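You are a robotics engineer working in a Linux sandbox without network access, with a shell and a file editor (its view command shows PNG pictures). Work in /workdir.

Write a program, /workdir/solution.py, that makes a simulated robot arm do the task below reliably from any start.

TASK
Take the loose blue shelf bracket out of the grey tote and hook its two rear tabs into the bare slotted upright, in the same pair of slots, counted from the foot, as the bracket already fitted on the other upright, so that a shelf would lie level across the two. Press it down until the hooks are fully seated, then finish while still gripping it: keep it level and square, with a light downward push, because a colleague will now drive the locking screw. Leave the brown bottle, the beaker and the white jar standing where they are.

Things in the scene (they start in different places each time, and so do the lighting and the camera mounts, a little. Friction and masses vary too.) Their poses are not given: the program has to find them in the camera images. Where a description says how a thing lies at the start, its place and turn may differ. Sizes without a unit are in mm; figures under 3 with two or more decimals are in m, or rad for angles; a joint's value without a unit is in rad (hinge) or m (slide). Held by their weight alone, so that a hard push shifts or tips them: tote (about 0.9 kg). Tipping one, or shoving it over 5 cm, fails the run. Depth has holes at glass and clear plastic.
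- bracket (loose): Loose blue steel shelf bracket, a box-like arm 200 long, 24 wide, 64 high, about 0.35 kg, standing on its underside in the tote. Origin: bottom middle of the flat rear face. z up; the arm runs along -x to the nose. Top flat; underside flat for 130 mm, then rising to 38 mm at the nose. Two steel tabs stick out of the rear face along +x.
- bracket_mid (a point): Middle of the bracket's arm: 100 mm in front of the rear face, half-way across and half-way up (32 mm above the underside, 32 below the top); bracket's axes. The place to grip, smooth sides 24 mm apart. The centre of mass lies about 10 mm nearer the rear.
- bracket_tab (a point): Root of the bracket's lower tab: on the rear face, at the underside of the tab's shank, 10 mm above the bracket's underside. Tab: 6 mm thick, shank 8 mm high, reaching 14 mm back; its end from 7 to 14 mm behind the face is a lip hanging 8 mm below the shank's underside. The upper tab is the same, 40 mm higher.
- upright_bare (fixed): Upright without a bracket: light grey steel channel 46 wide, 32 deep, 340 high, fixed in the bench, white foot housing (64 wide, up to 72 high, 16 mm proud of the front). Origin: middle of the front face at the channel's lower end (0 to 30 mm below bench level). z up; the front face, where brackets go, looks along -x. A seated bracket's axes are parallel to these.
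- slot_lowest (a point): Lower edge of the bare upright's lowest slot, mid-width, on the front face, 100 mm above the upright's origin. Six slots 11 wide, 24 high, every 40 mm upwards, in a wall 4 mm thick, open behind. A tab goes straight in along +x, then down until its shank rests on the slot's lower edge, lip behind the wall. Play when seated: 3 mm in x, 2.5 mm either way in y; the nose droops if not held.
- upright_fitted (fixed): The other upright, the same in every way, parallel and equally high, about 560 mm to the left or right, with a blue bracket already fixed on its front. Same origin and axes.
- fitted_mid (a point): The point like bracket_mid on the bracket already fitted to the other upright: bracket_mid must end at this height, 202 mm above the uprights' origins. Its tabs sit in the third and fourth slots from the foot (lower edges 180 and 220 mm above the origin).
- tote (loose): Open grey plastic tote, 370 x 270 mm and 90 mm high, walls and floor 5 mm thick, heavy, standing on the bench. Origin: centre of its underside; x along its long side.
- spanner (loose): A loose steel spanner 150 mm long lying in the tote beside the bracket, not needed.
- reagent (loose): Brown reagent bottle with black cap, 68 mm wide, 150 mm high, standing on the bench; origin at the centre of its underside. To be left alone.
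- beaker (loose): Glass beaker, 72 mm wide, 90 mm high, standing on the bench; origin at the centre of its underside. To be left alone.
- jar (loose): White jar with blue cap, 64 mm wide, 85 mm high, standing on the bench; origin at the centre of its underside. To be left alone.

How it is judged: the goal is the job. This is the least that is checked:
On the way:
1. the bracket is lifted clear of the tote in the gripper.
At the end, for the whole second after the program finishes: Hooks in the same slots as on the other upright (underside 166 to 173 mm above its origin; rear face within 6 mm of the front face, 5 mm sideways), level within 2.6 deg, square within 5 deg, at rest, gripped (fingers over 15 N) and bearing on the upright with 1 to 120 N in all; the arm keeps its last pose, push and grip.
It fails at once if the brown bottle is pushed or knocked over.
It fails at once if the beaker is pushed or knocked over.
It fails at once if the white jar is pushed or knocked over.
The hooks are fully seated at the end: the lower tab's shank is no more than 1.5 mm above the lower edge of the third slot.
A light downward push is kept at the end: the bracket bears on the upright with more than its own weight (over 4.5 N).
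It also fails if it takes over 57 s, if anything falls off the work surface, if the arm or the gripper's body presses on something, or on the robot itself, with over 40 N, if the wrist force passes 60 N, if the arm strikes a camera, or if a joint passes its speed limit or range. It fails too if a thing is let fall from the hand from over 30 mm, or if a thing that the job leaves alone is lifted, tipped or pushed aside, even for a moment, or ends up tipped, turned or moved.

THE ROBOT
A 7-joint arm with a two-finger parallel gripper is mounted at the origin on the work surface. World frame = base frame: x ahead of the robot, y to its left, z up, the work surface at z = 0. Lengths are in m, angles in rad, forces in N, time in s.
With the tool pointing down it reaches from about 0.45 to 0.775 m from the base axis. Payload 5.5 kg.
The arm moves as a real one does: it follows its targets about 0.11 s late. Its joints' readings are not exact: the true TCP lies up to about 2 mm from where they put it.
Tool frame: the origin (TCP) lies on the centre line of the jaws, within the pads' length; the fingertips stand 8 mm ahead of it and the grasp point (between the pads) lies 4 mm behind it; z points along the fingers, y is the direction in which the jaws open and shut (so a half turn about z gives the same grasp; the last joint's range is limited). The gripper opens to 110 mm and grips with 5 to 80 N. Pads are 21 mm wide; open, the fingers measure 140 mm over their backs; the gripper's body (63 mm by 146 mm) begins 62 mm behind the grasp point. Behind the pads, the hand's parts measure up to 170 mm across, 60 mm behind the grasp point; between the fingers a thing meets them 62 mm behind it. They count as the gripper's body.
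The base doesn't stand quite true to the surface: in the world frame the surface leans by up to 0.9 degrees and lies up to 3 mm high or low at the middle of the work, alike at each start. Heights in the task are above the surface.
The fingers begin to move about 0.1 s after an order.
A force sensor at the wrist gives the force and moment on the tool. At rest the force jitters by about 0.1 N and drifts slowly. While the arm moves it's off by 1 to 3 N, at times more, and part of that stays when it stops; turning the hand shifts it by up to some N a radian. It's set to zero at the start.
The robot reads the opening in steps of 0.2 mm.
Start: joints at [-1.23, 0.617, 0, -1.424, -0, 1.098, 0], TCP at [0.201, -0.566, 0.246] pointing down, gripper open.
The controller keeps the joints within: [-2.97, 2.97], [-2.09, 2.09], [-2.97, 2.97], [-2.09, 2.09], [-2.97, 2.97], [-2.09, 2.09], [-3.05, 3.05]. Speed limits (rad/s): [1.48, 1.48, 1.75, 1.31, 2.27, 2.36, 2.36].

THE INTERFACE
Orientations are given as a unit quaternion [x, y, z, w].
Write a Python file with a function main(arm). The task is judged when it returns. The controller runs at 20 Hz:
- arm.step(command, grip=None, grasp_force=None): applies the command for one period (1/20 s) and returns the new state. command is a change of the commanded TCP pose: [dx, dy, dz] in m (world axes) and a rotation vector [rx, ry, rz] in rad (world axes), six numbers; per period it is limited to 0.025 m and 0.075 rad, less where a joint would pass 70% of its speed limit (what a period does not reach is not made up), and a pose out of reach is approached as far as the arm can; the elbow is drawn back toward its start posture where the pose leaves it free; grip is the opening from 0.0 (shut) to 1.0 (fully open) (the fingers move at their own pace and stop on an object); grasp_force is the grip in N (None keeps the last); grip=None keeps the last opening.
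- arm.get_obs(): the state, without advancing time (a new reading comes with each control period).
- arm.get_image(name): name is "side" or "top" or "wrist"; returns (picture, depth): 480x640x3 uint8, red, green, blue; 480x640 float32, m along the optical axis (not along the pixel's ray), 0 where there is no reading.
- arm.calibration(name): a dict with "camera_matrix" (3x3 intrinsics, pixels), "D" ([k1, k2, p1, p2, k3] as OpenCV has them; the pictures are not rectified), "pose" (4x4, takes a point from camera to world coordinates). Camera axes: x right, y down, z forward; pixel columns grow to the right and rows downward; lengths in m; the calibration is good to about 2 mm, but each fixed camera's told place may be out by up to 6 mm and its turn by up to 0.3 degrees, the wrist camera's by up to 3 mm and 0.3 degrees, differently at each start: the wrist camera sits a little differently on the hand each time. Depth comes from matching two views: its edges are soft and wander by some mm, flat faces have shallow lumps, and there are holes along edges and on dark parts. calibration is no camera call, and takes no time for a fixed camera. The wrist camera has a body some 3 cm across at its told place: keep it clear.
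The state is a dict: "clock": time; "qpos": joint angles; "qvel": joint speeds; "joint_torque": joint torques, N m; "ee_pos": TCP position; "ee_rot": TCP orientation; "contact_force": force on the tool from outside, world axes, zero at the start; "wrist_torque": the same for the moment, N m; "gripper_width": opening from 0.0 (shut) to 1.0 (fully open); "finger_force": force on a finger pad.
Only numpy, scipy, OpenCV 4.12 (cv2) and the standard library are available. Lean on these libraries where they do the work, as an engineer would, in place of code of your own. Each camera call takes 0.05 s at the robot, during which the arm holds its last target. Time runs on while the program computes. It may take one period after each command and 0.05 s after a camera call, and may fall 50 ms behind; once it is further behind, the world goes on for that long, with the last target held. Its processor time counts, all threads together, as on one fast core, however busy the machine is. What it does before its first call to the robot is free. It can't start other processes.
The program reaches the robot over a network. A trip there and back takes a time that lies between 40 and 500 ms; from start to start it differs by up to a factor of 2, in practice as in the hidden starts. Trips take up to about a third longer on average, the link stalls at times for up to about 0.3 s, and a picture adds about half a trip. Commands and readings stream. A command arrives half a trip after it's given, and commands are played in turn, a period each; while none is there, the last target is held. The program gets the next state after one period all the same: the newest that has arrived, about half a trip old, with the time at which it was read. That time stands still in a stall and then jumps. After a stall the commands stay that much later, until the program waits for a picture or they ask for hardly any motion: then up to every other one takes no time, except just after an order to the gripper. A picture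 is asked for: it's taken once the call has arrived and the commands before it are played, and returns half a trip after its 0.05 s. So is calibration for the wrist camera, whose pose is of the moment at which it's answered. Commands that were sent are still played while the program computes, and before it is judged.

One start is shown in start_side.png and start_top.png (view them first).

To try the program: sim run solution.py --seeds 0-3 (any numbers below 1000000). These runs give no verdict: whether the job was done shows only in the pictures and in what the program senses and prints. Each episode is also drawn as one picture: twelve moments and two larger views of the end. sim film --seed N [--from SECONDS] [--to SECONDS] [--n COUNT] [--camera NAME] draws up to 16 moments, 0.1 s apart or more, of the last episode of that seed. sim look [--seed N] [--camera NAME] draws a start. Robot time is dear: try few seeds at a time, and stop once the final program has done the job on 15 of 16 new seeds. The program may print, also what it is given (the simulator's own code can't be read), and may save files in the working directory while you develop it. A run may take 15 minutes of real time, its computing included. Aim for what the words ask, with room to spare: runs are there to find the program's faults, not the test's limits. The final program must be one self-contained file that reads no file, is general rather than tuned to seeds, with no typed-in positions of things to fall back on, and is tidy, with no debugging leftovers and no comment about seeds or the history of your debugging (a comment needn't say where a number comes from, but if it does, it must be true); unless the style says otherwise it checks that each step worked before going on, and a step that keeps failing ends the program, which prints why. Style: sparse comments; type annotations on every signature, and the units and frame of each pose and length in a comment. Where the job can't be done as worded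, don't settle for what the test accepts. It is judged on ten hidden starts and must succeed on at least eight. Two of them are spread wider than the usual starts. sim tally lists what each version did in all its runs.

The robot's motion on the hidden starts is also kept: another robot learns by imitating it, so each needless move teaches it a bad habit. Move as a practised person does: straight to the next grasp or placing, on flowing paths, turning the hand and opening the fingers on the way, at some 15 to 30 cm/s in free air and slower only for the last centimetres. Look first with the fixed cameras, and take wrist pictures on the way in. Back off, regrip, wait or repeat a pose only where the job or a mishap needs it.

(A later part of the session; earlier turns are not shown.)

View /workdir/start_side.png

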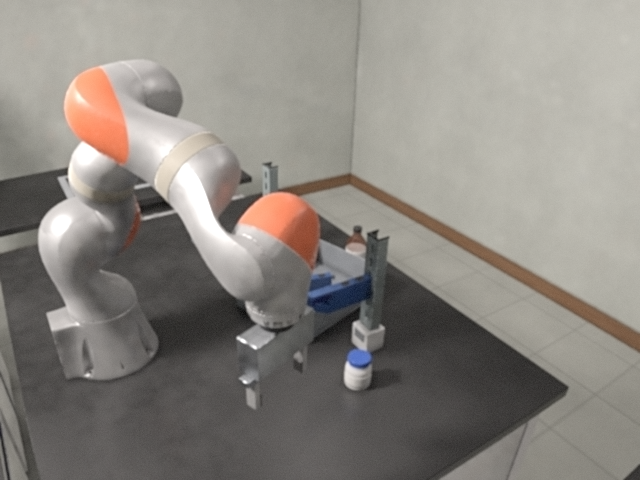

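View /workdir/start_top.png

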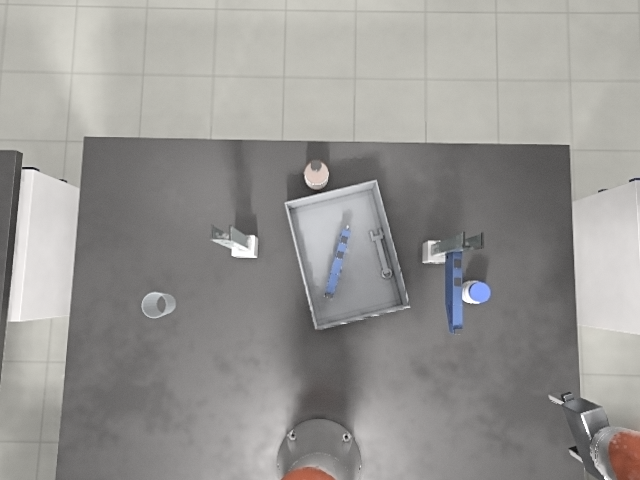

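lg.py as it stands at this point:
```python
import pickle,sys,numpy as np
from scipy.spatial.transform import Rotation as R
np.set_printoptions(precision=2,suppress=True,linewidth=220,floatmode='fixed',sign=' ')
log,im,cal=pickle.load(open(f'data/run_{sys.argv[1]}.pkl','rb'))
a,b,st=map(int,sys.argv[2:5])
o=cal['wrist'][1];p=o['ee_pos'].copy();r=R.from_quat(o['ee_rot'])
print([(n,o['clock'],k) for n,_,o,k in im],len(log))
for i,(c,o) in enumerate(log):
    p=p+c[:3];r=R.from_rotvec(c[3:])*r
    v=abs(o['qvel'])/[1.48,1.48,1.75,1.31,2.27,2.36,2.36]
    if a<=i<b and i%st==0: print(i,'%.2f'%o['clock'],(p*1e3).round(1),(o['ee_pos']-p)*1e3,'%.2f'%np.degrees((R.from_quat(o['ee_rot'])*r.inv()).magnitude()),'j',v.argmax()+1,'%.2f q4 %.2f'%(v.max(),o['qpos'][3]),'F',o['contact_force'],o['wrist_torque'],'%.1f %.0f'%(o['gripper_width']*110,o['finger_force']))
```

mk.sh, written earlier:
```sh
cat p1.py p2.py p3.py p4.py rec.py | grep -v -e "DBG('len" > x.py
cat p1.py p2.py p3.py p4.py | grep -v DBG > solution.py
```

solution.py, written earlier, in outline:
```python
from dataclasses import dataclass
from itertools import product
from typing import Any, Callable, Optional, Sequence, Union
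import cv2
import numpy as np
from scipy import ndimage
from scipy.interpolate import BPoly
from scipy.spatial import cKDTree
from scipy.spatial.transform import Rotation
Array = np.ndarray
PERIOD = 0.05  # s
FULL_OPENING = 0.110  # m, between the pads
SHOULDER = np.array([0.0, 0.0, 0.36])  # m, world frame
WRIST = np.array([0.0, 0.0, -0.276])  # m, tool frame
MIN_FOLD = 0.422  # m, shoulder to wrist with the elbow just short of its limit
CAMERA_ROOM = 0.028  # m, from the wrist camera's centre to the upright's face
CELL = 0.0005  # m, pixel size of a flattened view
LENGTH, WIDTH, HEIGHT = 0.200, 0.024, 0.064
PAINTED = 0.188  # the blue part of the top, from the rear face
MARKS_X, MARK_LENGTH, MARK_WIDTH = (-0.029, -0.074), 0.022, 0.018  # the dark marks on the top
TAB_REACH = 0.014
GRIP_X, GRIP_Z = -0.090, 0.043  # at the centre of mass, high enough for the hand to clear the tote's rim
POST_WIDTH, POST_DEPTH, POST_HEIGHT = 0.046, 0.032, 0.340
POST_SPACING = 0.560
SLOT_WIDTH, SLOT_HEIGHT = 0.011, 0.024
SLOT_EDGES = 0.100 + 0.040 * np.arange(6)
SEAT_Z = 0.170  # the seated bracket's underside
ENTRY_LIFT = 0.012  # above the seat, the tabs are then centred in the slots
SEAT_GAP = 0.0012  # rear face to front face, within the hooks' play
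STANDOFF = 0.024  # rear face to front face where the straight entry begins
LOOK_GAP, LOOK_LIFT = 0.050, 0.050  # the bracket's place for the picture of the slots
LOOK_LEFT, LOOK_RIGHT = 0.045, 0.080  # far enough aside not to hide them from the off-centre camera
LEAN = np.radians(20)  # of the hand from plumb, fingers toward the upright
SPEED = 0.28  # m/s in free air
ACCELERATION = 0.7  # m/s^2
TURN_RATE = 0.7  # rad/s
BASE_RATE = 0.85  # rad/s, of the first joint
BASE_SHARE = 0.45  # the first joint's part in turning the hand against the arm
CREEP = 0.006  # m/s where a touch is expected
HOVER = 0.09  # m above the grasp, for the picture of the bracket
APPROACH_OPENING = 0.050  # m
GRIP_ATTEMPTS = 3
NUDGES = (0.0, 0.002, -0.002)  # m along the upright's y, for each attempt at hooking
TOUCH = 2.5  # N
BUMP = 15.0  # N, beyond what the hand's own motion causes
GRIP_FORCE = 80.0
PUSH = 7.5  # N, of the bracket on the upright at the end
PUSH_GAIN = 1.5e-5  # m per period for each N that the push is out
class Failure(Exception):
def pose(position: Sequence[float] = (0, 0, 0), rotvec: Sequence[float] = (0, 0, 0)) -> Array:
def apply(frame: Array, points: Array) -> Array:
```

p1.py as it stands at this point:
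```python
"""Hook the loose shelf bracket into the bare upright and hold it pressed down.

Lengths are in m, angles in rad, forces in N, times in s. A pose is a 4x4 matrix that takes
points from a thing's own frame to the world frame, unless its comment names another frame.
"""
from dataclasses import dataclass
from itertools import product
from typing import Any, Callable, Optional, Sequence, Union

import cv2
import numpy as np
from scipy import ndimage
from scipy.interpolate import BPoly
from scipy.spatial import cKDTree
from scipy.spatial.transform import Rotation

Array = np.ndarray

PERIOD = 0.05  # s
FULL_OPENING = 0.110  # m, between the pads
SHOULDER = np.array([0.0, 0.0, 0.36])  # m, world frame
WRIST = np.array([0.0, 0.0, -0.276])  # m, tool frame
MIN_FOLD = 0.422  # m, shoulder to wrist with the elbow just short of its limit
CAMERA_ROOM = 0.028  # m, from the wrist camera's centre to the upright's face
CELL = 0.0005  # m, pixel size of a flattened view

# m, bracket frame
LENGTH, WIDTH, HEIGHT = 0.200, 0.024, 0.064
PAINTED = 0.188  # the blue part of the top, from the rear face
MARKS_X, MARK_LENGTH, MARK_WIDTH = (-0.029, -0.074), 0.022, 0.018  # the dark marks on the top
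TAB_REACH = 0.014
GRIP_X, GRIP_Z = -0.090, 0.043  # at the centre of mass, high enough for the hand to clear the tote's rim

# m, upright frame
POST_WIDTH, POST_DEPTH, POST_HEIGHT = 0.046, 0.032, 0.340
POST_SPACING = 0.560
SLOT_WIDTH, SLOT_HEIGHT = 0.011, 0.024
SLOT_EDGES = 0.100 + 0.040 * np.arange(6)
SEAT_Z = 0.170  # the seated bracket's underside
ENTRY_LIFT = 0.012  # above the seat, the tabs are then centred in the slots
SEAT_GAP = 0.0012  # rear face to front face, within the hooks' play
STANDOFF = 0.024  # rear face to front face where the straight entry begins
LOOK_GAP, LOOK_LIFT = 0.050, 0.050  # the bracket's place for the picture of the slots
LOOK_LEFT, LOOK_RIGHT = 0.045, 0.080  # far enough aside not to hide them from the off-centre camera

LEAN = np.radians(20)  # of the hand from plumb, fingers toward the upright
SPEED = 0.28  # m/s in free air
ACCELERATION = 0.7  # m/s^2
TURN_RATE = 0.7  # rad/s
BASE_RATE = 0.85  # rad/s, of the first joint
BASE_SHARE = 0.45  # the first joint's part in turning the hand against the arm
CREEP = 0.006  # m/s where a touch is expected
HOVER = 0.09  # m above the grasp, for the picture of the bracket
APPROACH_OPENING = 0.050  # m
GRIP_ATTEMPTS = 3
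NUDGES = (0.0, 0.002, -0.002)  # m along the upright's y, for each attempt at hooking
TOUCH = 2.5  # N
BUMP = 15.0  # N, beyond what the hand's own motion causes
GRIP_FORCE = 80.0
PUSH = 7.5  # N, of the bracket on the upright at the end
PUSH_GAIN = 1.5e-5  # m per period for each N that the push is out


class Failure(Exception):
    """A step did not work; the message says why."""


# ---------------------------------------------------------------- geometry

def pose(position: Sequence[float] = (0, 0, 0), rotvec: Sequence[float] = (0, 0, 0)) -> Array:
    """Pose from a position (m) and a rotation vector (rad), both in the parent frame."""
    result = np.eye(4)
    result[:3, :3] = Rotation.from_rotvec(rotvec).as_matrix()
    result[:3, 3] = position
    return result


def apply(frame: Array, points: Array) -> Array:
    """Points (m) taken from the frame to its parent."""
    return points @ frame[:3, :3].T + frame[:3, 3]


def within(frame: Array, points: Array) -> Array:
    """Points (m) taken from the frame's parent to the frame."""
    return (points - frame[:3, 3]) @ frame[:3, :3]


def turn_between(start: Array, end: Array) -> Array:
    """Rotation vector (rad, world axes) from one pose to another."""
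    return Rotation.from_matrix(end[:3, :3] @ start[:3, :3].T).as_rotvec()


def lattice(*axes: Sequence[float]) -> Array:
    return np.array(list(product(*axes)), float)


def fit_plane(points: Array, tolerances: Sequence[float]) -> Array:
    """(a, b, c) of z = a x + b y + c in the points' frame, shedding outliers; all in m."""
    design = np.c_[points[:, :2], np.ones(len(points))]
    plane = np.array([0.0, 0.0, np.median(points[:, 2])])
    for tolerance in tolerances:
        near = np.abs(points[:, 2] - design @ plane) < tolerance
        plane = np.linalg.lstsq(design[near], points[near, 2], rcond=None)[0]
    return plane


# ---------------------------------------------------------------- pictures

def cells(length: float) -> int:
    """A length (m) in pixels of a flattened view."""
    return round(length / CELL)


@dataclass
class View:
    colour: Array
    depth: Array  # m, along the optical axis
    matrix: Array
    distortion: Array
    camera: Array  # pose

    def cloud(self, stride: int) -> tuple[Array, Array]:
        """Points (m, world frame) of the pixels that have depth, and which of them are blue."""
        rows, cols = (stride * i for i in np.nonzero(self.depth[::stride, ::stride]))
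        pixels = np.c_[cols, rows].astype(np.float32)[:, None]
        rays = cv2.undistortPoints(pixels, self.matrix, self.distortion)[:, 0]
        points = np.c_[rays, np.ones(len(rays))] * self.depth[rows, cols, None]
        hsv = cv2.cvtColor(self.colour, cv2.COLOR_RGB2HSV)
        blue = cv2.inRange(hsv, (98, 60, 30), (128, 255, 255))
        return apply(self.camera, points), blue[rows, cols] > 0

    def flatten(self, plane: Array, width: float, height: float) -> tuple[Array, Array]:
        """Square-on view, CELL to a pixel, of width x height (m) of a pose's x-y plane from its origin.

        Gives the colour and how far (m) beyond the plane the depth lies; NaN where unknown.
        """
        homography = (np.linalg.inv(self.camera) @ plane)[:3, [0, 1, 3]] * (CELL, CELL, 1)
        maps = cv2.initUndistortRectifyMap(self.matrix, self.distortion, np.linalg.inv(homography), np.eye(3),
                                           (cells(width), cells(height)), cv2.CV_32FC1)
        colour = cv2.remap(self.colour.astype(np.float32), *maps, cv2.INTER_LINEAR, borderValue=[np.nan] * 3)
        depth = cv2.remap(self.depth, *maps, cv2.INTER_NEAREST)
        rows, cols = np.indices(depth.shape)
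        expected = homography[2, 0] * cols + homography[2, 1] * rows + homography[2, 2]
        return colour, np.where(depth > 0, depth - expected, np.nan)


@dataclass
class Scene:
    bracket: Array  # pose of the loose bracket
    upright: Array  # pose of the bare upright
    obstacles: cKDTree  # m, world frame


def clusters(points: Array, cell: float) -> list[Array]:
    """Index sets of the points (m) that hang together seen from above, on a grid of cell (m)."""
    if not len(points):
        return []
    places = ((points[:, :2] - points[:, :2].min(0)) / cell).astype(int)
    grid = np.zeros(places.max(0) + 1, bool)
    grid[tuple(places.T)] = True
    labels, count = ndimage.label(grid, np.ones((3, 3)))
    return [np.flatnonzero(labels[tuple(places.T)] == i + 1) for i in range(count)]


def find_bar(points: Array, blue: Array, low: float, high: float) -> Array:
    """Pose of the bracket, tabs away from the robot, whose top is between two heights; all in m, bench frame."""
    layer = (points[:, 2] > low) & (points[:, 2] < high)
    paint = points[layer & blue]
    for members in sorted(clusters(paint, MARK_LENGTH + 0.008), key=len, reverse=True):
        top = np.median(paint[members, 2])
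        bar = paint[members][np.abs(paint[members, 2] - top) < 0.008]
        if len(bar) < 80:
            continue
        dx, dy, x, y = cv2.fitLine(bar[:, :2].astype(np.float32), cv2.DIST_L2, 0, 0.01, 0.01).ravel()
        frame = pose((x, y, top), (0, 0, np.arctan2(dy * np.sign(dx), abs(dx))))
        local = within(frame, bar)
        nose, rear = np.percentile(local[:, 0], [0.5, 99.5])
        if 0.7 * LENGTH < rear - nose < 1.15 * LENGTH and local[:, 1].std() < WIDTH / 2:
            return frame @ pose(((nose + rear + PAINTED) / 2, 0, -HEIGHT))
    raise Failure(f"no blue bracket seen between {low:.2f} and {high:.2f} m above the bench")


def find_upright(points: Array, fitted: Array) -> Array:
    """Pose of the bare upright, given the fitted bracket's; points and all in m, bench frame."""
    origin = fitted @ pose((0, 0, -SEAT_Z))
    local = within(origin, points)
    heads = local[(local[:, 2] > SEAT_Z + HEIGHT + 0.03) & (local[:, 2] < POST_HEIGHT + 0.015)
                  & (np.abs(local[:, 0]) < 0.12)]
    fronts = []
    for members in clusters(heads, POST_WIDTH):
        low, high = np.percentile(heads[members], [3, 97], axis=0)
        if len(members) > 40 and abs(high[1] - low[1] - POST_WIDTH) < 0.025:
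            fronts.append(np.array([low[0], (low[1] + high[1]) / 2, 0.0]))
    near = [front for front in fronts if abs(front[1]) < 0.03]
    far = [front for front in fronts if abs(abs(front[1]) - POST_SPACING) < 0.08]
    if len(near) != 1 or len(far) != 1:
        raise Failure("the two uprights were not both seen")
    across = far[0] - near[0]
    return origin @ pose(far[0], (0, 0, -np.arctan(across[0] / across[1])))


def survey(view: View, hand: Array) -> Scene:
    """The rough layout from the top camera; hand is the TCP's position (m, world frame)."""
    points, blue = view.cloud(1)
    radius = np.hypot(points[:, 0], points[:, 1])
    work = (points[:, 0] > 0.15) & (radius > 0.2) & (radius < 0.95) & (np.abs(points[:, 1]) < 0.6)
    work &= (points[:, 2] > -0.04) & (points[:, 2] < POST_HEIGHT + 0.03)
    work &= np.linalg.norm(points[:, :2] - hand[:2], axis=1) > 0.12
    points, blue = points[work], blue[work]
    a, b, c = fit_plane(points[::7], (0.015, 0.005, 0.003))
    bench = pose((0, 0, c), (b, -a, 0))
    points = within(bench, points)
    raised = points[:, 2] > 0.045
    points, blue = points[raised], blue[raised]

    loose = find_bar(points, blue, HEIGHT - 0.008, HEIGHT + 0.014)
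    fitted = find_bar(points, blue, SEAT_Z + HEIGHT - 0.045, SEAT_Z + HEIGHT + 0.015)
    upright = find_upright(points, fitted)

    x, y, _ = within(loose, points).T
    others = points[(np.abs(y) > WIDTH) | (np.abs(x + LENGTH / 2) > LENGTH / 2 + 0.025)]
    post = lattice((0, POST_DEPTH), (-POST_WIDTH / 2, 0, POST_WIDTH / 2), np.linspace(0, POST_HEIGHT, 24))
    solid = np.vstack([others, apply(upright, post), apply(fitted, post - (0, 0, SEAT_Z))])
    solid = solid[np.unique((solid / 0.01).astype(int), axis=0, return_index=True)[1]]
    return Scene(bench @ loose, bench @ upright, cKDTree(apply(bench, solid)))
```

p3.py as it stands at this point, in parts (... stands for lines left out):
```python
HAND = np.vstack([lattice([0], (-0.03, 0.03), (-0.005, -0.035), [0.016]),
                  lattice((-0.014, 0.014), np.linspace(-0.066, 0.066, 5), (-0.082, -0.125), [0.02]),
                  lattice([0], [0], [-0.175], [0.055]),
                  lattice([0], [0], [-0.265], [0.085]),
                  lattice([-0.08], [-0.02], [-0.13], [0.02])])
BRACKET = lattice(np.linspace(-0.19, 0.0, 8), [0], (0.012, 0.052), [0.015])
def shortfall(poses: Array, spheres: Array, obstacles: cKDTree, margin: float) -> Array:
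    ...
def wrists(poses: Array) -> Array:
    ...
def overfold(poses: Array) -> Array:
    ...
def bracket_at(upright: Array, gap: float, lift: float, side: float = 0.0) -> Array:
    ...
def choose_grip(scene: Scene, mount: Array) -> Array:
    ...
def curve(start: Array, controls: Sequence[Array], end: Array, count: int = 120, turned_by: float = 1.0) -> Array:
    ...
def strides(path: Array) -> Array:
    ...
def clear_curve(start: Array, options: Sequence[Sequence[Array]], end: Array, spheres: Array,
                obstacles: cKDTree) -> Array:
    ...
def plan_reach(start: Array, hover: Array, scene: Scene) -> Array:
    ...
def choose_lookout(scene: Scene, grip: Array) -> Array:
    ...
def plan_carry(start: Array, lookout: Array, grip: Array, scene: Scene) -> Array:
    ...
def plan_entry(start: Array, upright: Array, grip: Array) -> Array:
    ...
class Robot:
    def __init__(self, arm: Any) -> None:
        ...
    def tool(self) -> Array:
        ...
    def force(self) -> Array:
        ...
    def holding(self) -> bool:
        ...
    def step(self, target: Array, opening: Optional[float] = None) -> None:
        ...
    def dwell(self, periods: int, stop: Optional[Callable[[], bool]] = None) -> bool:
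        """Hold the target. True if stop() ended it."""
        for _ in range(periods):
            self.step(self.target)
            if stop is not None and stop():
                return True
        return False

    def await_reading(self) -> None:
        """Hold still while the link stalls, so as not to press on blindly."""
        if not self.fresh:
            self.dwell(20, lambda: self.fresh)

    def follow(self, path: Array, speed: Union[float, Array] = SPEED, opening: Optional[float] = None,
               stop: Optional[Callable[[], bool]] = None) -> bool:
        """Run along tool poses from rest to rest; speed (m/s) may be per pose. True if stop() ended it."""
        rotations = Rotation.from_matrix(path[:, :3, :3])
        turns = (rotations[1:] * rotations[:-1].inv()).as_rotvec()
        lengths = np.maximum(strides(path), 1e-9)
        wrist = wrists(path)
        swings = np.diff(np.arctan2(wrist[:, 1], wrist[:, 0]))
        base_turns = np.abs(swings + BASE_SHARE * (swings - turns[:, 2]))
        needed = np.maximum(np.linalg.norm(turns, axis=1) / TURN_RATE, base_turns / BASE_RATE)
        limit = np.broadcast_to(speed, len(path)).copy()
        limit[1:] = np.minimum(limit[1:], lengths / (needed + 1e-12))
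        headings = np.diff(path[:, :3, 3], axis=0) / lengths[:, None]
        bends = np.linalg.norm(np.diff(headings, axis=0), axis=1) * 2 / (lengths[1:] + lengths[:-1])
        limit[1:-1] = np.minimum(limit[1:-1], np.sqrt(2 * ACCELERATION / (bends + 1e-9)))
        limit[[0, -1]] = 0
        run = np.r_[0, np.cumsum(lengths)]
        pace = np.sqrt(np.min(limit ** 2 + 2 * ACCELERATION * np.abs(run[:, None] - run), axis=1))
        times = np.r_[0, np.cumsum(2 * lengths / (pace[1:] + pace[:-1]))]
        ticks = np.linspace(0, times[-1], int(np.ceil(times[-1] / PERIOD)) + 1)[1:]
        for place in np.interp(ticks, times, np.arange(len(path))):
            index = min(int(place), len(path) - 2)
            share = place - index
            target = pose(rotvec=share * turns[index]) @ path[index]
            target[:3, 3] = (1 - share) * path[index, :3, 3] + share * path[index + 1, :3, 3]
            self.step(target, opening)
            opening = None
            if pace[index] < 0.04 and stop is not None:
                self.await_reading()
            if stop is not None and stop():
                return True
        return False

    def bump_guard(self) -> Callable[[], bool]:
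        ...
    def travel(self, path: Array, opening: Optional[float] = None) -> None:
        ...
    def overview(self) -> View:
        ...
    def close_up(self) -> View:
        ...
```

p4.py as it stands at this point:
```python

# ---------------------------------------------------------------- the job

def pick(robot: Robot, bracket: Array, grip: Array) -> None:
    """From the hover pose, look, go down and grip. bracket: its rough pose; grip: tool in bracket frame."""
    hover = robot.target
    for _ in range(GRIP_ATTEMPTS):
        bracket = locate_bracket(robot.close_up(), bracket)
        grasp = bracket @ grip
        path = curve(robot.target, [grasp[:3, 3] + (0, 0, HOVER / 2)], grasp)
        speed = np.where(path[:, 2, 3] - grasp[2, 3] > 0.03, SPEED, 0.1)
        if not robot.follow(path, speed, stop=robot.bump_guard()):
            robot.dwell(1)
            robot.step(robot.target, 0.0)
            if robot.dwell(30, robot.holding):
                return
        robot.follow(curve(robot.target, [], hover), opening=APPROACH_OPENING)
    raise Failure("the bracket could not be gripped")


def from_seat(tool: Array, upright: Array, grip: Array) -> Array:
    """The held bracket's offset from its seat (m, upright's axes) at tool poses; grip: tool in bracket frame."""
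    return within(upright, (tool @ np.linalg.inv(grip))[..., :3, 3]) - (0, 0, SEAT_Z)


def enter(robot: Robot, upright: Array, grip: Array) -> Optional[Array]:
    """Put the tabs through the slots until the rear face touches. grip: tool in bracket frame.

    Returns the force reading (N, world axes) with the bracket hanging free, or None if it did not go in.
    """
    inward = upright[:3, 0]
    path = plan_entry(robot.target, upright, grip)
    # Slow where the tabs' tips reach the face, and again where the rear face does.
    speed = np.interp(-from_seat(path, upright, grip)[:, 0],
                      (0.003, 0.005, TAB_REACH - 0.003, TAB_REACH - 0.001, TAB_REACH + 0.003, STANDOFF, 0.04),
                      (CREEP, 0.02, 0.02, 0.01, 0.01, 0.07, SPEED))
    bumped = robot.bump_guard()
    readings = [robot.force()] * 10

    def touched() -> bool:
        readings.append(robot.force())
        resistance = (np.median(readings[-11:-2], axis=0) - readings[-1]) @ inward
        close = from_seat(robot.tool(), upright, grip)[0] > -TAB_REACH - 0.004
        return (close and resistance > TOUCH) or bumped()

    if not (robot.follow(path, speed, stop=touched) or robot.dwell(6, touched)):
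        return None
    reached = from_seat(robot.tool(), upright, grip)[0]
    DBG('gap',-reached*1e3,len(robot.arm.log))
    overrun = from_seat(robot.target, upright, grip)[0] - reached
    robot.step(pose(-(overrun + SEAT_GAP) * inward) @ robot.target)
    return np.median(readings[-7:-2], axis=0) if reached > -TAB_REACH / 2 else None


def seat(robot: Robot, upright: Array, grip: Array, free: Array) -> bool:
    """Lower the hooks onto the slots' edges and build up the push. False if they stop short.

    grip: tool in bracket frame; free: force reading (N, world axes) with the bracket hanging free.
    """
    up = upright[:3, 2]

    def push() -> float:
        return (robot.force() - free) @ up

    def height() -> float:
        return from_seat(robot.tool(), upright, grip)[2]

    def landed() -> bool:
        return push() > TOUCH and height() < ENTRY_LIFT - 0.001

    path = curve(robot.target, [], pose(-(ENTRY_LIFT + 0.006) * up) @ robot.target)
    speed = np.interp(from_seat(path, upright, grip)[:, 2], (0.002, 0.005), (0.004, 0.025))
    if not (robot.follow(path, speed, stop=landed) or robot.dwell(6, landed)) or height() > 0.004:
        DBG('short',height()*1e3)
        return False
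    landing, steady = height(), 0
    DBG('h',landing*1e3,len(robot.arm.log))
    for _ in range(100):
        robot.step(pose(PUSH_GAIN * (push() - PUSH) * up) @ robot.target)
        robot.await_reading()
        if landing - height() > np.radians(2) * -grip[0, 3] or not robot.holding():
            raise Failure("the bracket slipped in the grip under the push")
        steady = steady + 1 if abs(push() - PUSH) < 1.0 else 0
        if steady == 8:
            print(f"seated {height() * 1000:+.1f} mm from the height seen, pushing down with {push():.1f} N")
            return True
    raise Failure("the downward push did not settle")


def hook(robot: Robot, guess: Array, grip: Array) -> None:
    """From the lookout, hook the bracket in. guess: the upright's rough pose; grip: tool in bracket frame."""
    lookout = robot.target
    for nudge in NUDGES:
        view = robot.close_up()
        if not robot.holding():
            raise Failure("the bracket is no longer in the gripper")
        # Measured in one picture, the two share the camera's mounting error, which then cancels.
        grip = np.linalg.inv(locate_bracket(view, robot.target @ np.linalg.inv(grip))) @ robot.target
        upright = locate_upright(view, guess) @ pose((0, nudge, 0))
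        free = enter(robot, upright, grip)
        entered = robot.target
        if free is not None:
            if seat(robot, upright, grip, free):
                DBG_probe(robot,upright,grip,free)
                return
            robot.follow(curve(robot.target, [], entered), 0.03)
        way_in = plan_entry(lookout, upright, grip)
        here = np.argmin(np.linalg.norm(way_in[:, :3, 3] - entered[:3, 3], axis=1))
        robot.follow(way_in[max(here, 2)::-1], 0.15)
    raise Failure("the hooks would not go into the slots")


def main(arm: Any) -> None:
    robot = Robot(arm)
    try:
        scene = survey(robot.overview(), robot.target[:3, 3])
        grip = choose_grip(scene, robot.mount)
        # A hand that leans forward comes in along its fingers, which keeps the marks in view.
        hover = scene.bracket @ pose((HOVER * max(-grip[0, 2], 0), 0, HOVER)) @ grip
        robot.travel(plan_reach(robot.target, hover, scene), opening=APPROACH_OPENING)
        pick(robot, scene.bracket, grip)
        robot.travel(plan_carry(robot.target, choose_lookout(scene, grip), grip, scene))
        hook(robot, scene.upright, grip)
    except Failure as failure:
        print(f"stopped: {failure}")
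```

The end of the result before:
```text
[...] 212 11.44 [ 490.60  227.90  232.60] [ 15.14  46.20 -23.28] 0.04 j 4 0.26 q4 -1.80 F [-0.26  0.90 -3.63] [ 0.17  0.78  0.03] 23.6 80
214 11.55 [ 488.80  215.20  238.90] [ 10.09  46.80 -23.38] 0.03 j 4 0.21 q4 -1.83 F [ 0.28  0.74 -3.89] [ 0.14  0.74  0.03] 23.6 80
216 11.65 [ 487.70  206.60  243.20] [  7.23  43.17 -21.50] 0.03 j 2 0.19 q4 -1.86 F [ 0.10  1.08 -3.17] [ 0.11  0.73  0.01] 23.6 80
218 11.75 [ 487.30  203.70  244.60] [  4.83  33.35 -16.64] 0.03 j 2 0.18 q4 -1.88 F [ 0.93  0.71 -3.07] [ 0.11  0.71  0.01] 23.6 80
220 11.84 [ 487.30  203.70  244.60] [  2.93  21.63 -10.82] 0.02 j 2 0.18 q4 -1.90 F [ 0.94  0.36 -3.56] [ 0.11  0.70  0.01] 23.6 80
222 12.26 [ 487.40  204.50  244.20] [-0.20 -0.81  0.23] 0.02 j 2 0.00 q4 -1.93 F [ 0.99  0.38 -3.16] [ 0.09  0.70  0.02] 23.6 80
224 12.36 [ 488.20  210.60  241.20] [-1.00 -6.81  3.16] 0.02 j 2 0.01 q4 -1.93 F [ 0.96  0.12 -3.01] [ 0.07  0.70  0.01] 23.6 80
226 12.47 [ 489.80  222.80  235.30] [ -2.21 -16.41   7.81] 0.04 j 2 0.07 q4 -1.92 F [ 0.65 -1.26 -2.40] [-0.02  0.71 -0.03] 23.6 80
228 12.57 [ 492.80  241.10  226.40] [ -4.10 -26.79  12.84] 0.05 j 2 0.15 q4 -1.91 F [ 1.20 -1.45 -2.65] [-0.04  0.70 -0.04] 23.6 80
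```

```bash
cd /workdir; python3 - <<'E'
s=open('p1.py').read()
s=s.replace("CREEP = 0.006  # m/s where a touch is expected","CREEP = 0.005  # m/s where a touch is expected\nFEELING = 0.04  # m/s; on slower stretches the command waits for the arm\nLAG = 0.25  # s, the usual time from a command to its showing in the readings")
open('p1.py','w').write(s)
s=open('p3.py').read()
a=s.index("    def await_reading");b=s.index("    def follow(")
s=s[:a]+'''    def keeping_up(self, speed: float) -> bool:
        """False while a stalled or late link would have the arm press on blindly at this speed (m/s)."""
        return self.fresh and np.linalg.norm(self.target[:3, 3] - self.state["ee_pos"]) < LAG * speed + 0.0004

'''+s[b:]
s=s.replace("        limit = np.broadcast_to(speed, len(path)).copy()\n","        speeds = np.broadcast_to(speed, len(path))\n        limit = speeds.copy()\n")
s=s.replace('''            self.step(target, opening)
            opening = None
            if pace[index] < 0.04 and stop is not None:
                self.await_reading()
            if stop is not None and stop():
                return True
''','''            for _ in range(12):
                self.step(target, opening)
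                opening = None
                if stop is not None and stop():
                    return True
                if speeds[index] > FEELING or self.keeping_up(speeds[index]):
                    break
''')
open('p3.py','w').write(s)
s=open('p4.py').read()
s=s.replace("        return push() > TOUCH and height() < ENTRY_LIFT - 0.001\n","        rubbing = (free - robot.force()) @ upright[:3, 0]\n        return push() > max(TOUCH, rubbing) and height() < ENTRY_LIFT - 0.002\n")
s=s.replace('''        robot.step(pose(PUSH_GAIN * (push() - PUSH) * up) @ robot.target)
        robot.await_reading()
''','''        robot.step(pose(PUSH_GAIN * (push() - PUSH) * up) @ robot.target)
        if not robot.fresh:
            robot.dwell(20, lambda: robot.fresh)
''')
open('p4.py','w').write(s)
E
sh mk.sh; sim run x.py --seeds 5011 | tee o.txt; python3 lg.py 0.47478 136 240 3 | cut -c1-125
```

```text
seed 5011: ran (22.12 s, 0.08 s of it while the program computed)
  peaks (forces smoothed over 0.04 s; joint_speed as a share of its limit): {'wrist_N': 20.68, 'joint_speed': 0.45}
  printed:
    mark 0.90 0.00 | mark 0.95 0.00 | mark 0.96 0.00 | mark 0.96 0.00 | area 1320.04 -0.24 | shift 1.74 0.54 | gap 0.66 201.00 | h 0.35 238.00 | seated -0.2 mm from the height seen, pushing down with 8.2 N
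    push1s -0.07 -0.25 8.21 | mark 0.95 0.00 | mark 0.96 0.00 | pitch -0.43 | PLAY +y -y +x -x 1.24 4.08 0.88 2.24 | key 0.47478
seed 5011 drawn, picture: /workdir/pics/film_52_5011.png
1 run
[('top', 0.1917, 0), ('wrist', 3.5, 60), ('wrist', 7.15, 127), ('wrist', 16.125, 303)] 395
138 7.75 [ 514.80  282.70  205.00] [-17.34 -25.92  13.16] 0.04 j 4 0.32 q4 -1.84 F [-0.05  1.22 -3.19] [ 0.15  0.77  0.03] 23
141 7.90 [ 526.90  283.60  204.20] [-15.62  -4.61   2.69] 0.06 j 4 0.29 q4 -1.78 F [ 0.26  3.51 -4.17] [ 0.31  0.76  0.08] 23
144 7.98 [ 528.50  283.40  204.20] [-8.95 -0.73  0.46] 0.04 j 4 0.19 q4 -1.75 F [ 2.25  1.88 -3.96] [ 0.19  0.63  0.05] 23.6 
147 7.98 [ 528.50  283.40  204.20] [-8.95 -0.73  0.46] 0.04 j 4 0.19 q4 -1.75 F [ 2.25  1.88 -3.96] [ 0.19  0.63  0.05] 23.6 
150 8.35 [ 530.30  283.30  204.20] [-1.95  0.10 -0.15] 0.02 j 3 0.01 q4 -1.73 F [ 0.99  0.52 -3.05] [ 0.10  0.71  0.02] 23.6 
153 8.49 [ 531.80  283.20  204.20] [-3.45  0.16 -0.20] 0.03 j 3 0.02 q4 -1.73 F [ 0.97  0.53 -3.14] [ 0.10  0.70  0.01] 23.6 
156 8.65 [ 531.80  283.20  204.20] [-2.64  0.11 -0.21] 0.03 j 4 0.02 q4 -1.73 F [ 0.81  0.57 -3.18] [ 0.10  0.70  0.01] 23.6 
159 8.80 [ 533.30  283.00  204.20] [-2.35  0.07 -0.18] 0.02 j 4 0.02 q4 -1.72 F [ 1.06  0.12 -3.17] [ 0.09  0.70  0.00] 23.6 
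162 8.95 [ 534.80  282.90  204.30] [-3.20  0.17 -0.20] 0.03 j 3 0.02 q4 -1.72 F [ 0.70  0.29 -3.44] [ 0.09  0.72 -0.01] 23.6 
165 9.09 [ 537.30  282.70  204.30] [-4.90  0.30 -0.19] 0.03 j 4 0.02 q4 -1.72 F [ 0.49  0.30 -3.36] [ 0.09  0.73  0.01] 23.6 
168 9.24 [ 539.30  282.50  204.30] [-5.40  0.31 -0.20] 0.02 j 4 0.02 q4 -1.71 F [ 0.72  0.37 -3.05] [ 0.10  0.71  0.00] 23.6 
171 9.40 [ 541.30  282.40  204.30] [-5.35  0.30 -0.23] 0.03 j 4 0.03 q4 -1.71 F [ 0.88  0.30 -3.46] [ 0.10  0.71  0.01] 23.6 
174 9.54 [ 543.20  282.20  204.30] [-4.71  0.29 -0.19] 0.02 j 4 0.02 q4 -1.70 F [ 1.19  0.40 -3.35] [ 0.09  0.67  0.01] 23.6 
177 9.69 [ 543.80  282.20  204.30] [-3.71  0.19 -0.22] 0.03 j 4 0.02 q4 -1.70 F [ 0.75  0.40 -3.36] [ 0.10  0.72  0.01] 23.6 
180 9.84 [ 544.20  282.10  204.30] [-1.84  0.09 -0.18] 0.02 j 4 0.02 q4 -1.69 F [ 1.19  0.40 -3.40] [ 0.10  0.68  0.01] 23.6 
183 9.98 [ 545.00  282.10  204.40] [-1.68  0.03 -0.17] 0.02 j 3 0.01 q4 -1.69 F [ 1.19  0.36 -3.37] [ 0.10  0.69  0.02] 23.6 
186 10.15 [ 545.50  282.00  204.40] [-1.58  0.05 -0.12] 0.02 j 3 0.01 q4 -1.69 F [ 1.07  0.54 -3.33] [ 0.10  0.70  0.01] 23.6
189 10.30 [ 546.00  282.00  204.40] [-1.47  0.02 -0.16] 0.02 j 3 0.01 q4 -1.69 F [ 0.96  0.44 -3.19] [ 0.10  0.70  0.01] 23.6
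192 10.43 [ 546.70  281.90  204.40] [-1.60  0.04 -0.16] 0.02 j 3 0.01 q4 -1.69 F [ 1.12  0.36 -2.89] [ 0.09  0.70  0.02] 23.6
195 10.60 [ 547.50  281.90  204.40] [-1.79  0.06 -0.18] 0.02 j 3 0.01 q4 -1.68 F [ 0.95  0.36 -2.95] [ 0.09  0.70  0.01] 23.6
198 10.75 [ 548.00  281.80  204.40] [-1.71  0.04 -0.16] 0.02 j 3 0.01 q4 -1.68 F [ 0.87  0.49 -3.17] [ 0.11  0.71  0.00] 23.6
201 10.89 [ 545.60  282.00  204.40] [ 1.14 -0.24 -0.24] 0.06 j 5 0.01 q4 -1.68 F [-6.34  0.86 -1.61] [ 0.16  1.84  0.03] 23.6
204 11.04 [ 545.60  282.00  201.10] [ 1.14 -0.15  2.83] 0.12 j 5 0.01 q4 -1.68 F [-14.35   1.13   0.05] [ 0.21  3.04  0.03] 2
207 11.20 [ 545.70  281.90  197.30] [ 1.01 -0.06  6.50] 0.14 j 4 0.03 q4 -1.68 F [-2.39  0.98 -3.82] [ 0.21  1.38  0.11] 23.6
210 11.35 [ 545.70  281.90  196.30] [-0.00  0.02  6.25] 0.02 j 6 0.02 q4 -1.69 F [ 1.00  0.10 -3.02] [ 0.09  0.70  0.02] 23.6
213 11.49 [ 545.70  281.90  195.50] [-0.15  0.01  3.65] 0.02 j 2 0.03 q4 -1.69 F [ 1.18  0.44 -3.03] [ 0.10  0.68  0.02] 23.6
216 11.65 [ 545.70  281.90  194.70] [-0.17 -0.02  2.38] 0.03 j 2 0.01 q4 -1.69 F [ 0.78  0.68 -2.82] [ 0.10  0.69  0.01] 23.6
219 11.78 [ 545.70  281.90  194.40] [-0.17 -0.04  1.74] 0.02 j 3 0.01 q4 -1.69 F [ 0.88  0.58 -2.69] [ 0.09  0.70  0.02] 23.6
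222 11.95 [ 545.70  281.90  194.00] [-0.16 -0.07  1.03] 0.03 j 3 0.01 q4 -1.69 F [ 0.97  0.46 -3.04] [ 0.10  0.70  0.01] 23.6
225 12.10 [ 545.70  281.90  193.40] [-0.11 -0.08  1.10] 0.02 j 3 0.01 q4 -1.69 F [ 0.86  0.49 -3.09] [ 0.10  0.71  0.02] 23.6
228 12.24 [ 545.70  281.90  192.80] [-0.13 -0.09  1.34] 0.02 j 3 0.01 q4 -1.69 F [ 0.94  0.36 -3.11] [ 0.10  0.69  0.02] 23.6
231 12.40 [ 545.70  281.90  192.40] [-0.16 -0.03  1.11] 0.02 j 3 0.01 q4 -1.69 F [ 1.12  0.34 -3.00] [ 0.10  0.70  0.01] 23.6
234 12.53 [ 545.70  281.90  191.80] [-0.15 -0.06  1.19] 0.03 j 3 0.01 q4 -1.69 F [ 0.92  0.10 -3.02] [ 0.09  0.71  0.01] 23.6
237 12.70 [ 545.70  281.90  191.40] [-0.09 -0.05  1.16] 0.01 j 3 0.01 q4 -1.69 F [ 0.27  0.10 -0.47] [ 0.02  0.39 -0.02] 23.6
```

```bash
cd /workdir; grep -n -i -e dbg -e seed solution.py; awk 'length>120' solution.py; sim run solution.py --seeds 7000-7015 | grep -v -e printed -e drawn | sed 's/peaks (.*):/ /' | paste - - -; python3 - <<'E'
import glob,cv2,numpy as np
fs=sorted(glob.glob('pics/film_*_70??.png'))
ims=[cv2.resize(cv2.imread(f)[675:],None,fx=.66,fy=.55,interpolation=cv2.INTER_AREA) for f in fs]
cv2.imwrite('a.png',np.vstack([np.hstack(ims[i:i+2]) for i in range(0,len(ims)-1,2)]));print(len(fs))
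E
sim tally | tail -20
```

View /workdir/a.png

```text
seed 7000: ran (14.87 s, 0.05 s of it while the program computed)	    {'wrist_N': 10.3, 'joint_speed': 0.49}	    seated +0.0 mm from the height seen, pushing down with 7.2 N
seed 7001: ran (14.27 s)	    {'wrist_N': 14.82, 'joint_speed': 0.48}	    seated -0.3 mm from the height seen, pushing down with 7.0 N
seed 7002: ran (12.92 s, 0.05 s of it while the program computed)	    {'wrist_N': 11.6, 'joint_speed': 0.54}	    seated -1.0 mm from the height seen, pushing down with 8.2 N
seed 7003: ran (14.55 s, 0.08 s of it while the program computed)	    {'wrist_N': 13.29, 'joint_speed': 0.45}	    seated -1.2 mm from the height seen, pushing down with 7.1 N
seed 7004: ran (14.29 s)	    {'wrist_N': 9.08, 'joint_speed': 0.51}	    seated -0.6 mm from the height seen, pushing down with 8.2 N
seed 7005: ran (13.64 s, 0.07 s of it while the program computed)	    {'wrist_N': 11.29, 'joint_speed': 0.6}	    seated -0.3 mm from the height seen, pushing down with 8.3 N
seed 7006: ran (15.6 s)	    {'wrist_N': 13.42, 'joint_speed': 0.49}	    seated -0.1 mm from the height seen, pushing down with 7.9 N
seed 7007: ran (15.22 s, 0.15 s of it while the program computed)	    {'wrist_N': 10.24, 'joint_speed': 0.43}	    seated -0.5 mm from the height seen, pushing down with 7.3 N
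seed 7008: ran (13.79 s)	    {'wrist_N': 7.89, 'joint_speed': 0.66}	    seated -0.9 mm from the height seen, pushing down with 8.2 N
seed 7009: ran (12.69 s)	    {'wrist_N': 9.16, 'joint_speed': 0.6}	    seated +0.2 mm from the height seen, pushing down with 8.2 N
seed 7010: ran (13.85 s, 0.06 s of it while the program computed)	    {'wrist_N': 12.1, 'joint_speed': 0.58}	    seated -0.8 mm from the height seen, pushing down with 7.1 N
seed 7011: ran (13.33 s, 0.07 s of it while the program computed)	    {'wrist_N': 10.58, 'joint_speed': 0.68}	    seated -0.8 mm from the height seen, pushing down with 8.2 N
seed 7012: ran (17.06 s, 0.07 s of it while the program computed)	    {'wrist_N': 16.94, 'joint_speed': 0.58}	    seated -0.6 mm from the height seen, pushing down with 7.6 N
seed 7013: ran (13.22 s)	    {'wrist_N': 10.35, 'joint_speed': 0.51}	    seated -1.6 mm from the height seen, pushing down with 7.3 N
seed 7014: ran (13.48 s)	    {'wrist_N': 12.22, 'joint_speed': 0.58}	    seated +1.3 mm from the height seen, pushing down with 7.6 N
seed 7015: ran (14.59 s)	    {'wrist_N': 9.21, 'joint_speed': 0.64}	    seated +0.0 mm from the height seen, pushing down with 7.2 N
16 run		
16
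versions 1-2: 14 runs
version 3, x.py: 3 runs, on seeds 0-1,3; peak wrist force 6 N, highest fall 0 mm, largest shift of a thing to be left alone 0 mm
version 4, x.py: 4 runs, on seeds 9-12; peak wrist force 6 N, highest fall 0 mm, largest shift of a thing to be left alone 0 mm
version 5, x.py: 2 runs, on seeds 0-1; peak wrist force 14 N, highest fall 0 mm, largest shift of a thing to be left alone 0 mm
version 6, x.py: 6 runs, on seeds 12,100,102,106,124,129; peak wrist force 17 N, highest fall 0 mm, largest shift of a thing to be left alone 0 mm
version 7, y.py: 2 runs, on seeds 117-118; peak wrist force 73 N, highest fall 0 mm, largest shift of a thing to be left alone 0 mm
version 8, x.py: 1 runs, on seeds 102; peak wrist force 14 N, highest fall 0 mm, largest shift of a thing to be left alone 0 mm
version 9, y.py: 1 runs, on seeds 11; peak wrist force 16 N, highest fall 0 mm, largest shift of a thing to be left alone 0 mm
version 10, y.py: 1 runs, on seeds 11; peak wrist force 14 N, highest fall 0 mm, largest shift of a thing to be left alone 0 mm
version 11, solution.py: 16 runs, on seeds 5000-5015; peak wrist force 32 N, highest fall 0 mm, largest shift of a thing to be left alone 0 mm
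version 12, x.py: 1 runs, on seeds 5011; peak wrist force 31 N, highest fall 0 mm, largest shift of a thing to be left alone 0 mm
version 13, x.py: 1 runs, on seeds 5011; peak wrist force 21 N, highest fall 0 mm, largest shift of a thing to be left alone 0 mm
version 14, solution.py as it stands: 16 runs, on seeds 7000-7015; peak wrist force 17 N, highest fall 0 mm, largest shift of a thing to be left alone 0 mm
```

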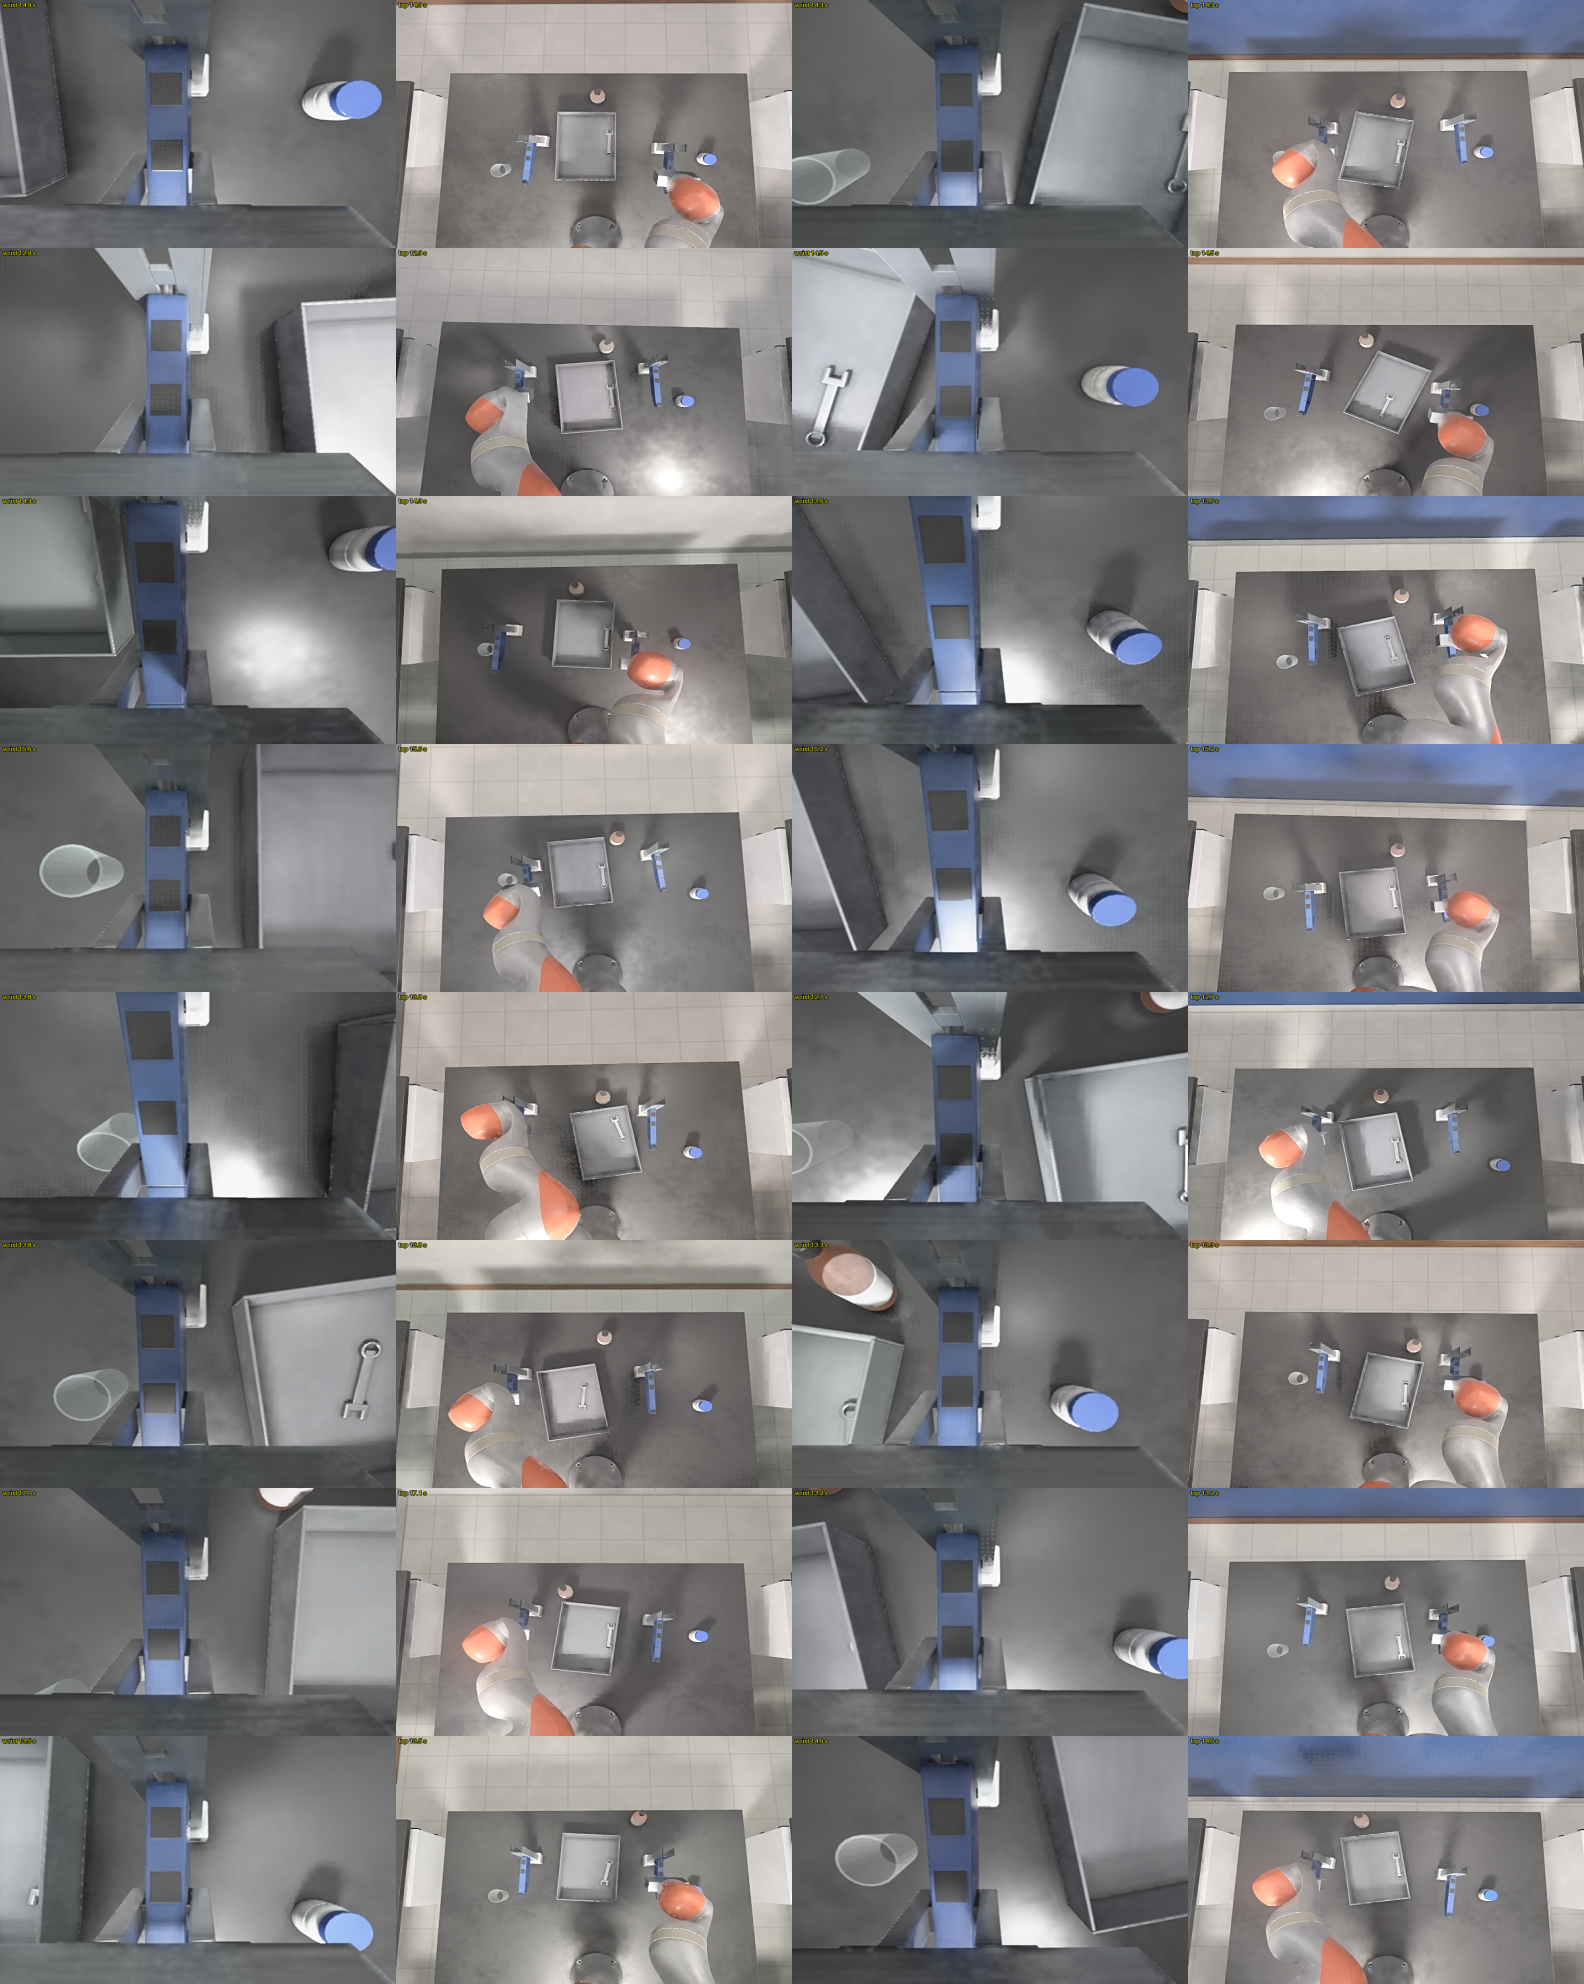

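```bash
cd /workdir; f=$(sim film --seed 7012 --from 6 --to 17 --n 16 --camera wrist | grep -o '/workdir.*png'); cp $f a.png; python3 -c "import solution; print('ok')"; sim tally | tail -1
```

View /workdir/a.png

```text
ok
version 14, solution.py as it stands: 16 runs, on seeds 7000-7015; peak wrist force 17 N, highest fall 0 mm, largest shift of a thing to be left alone 0 mm
```

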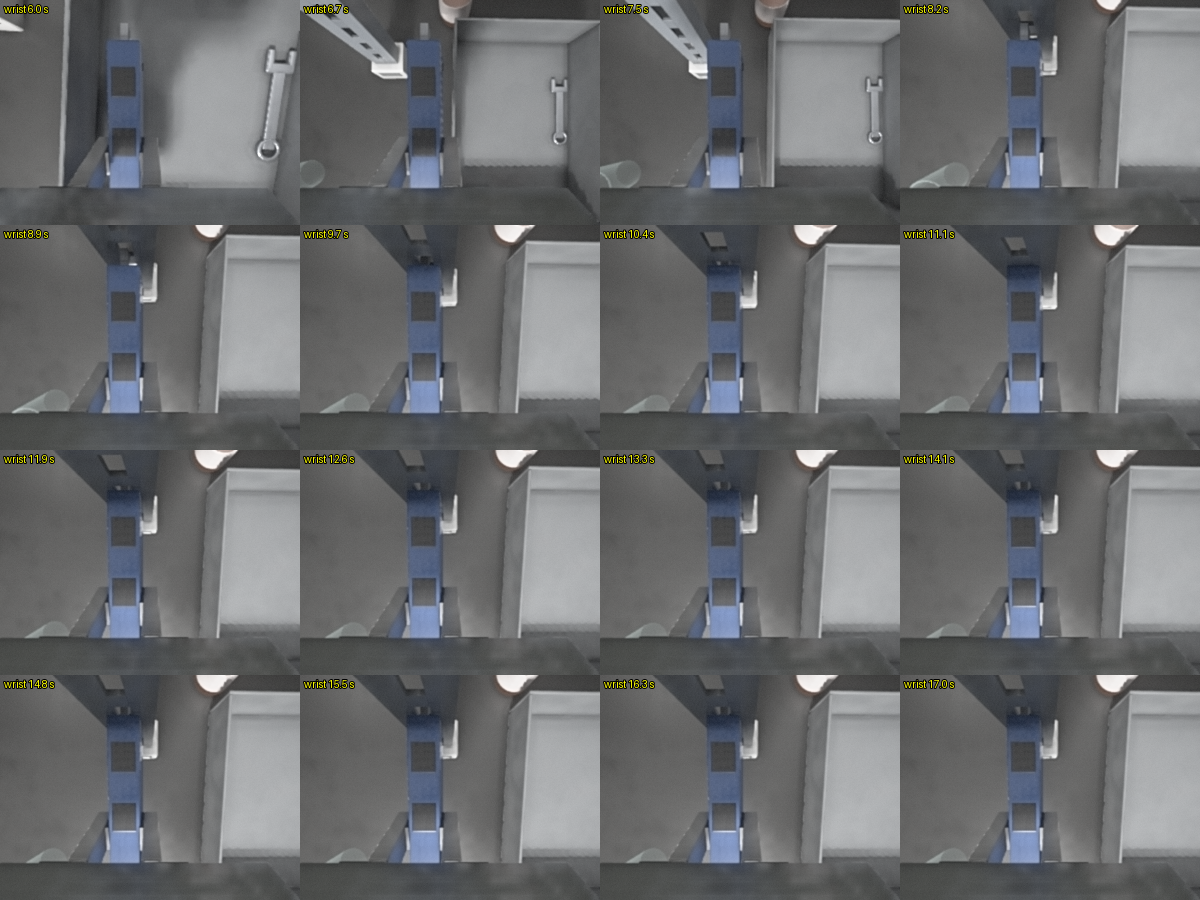

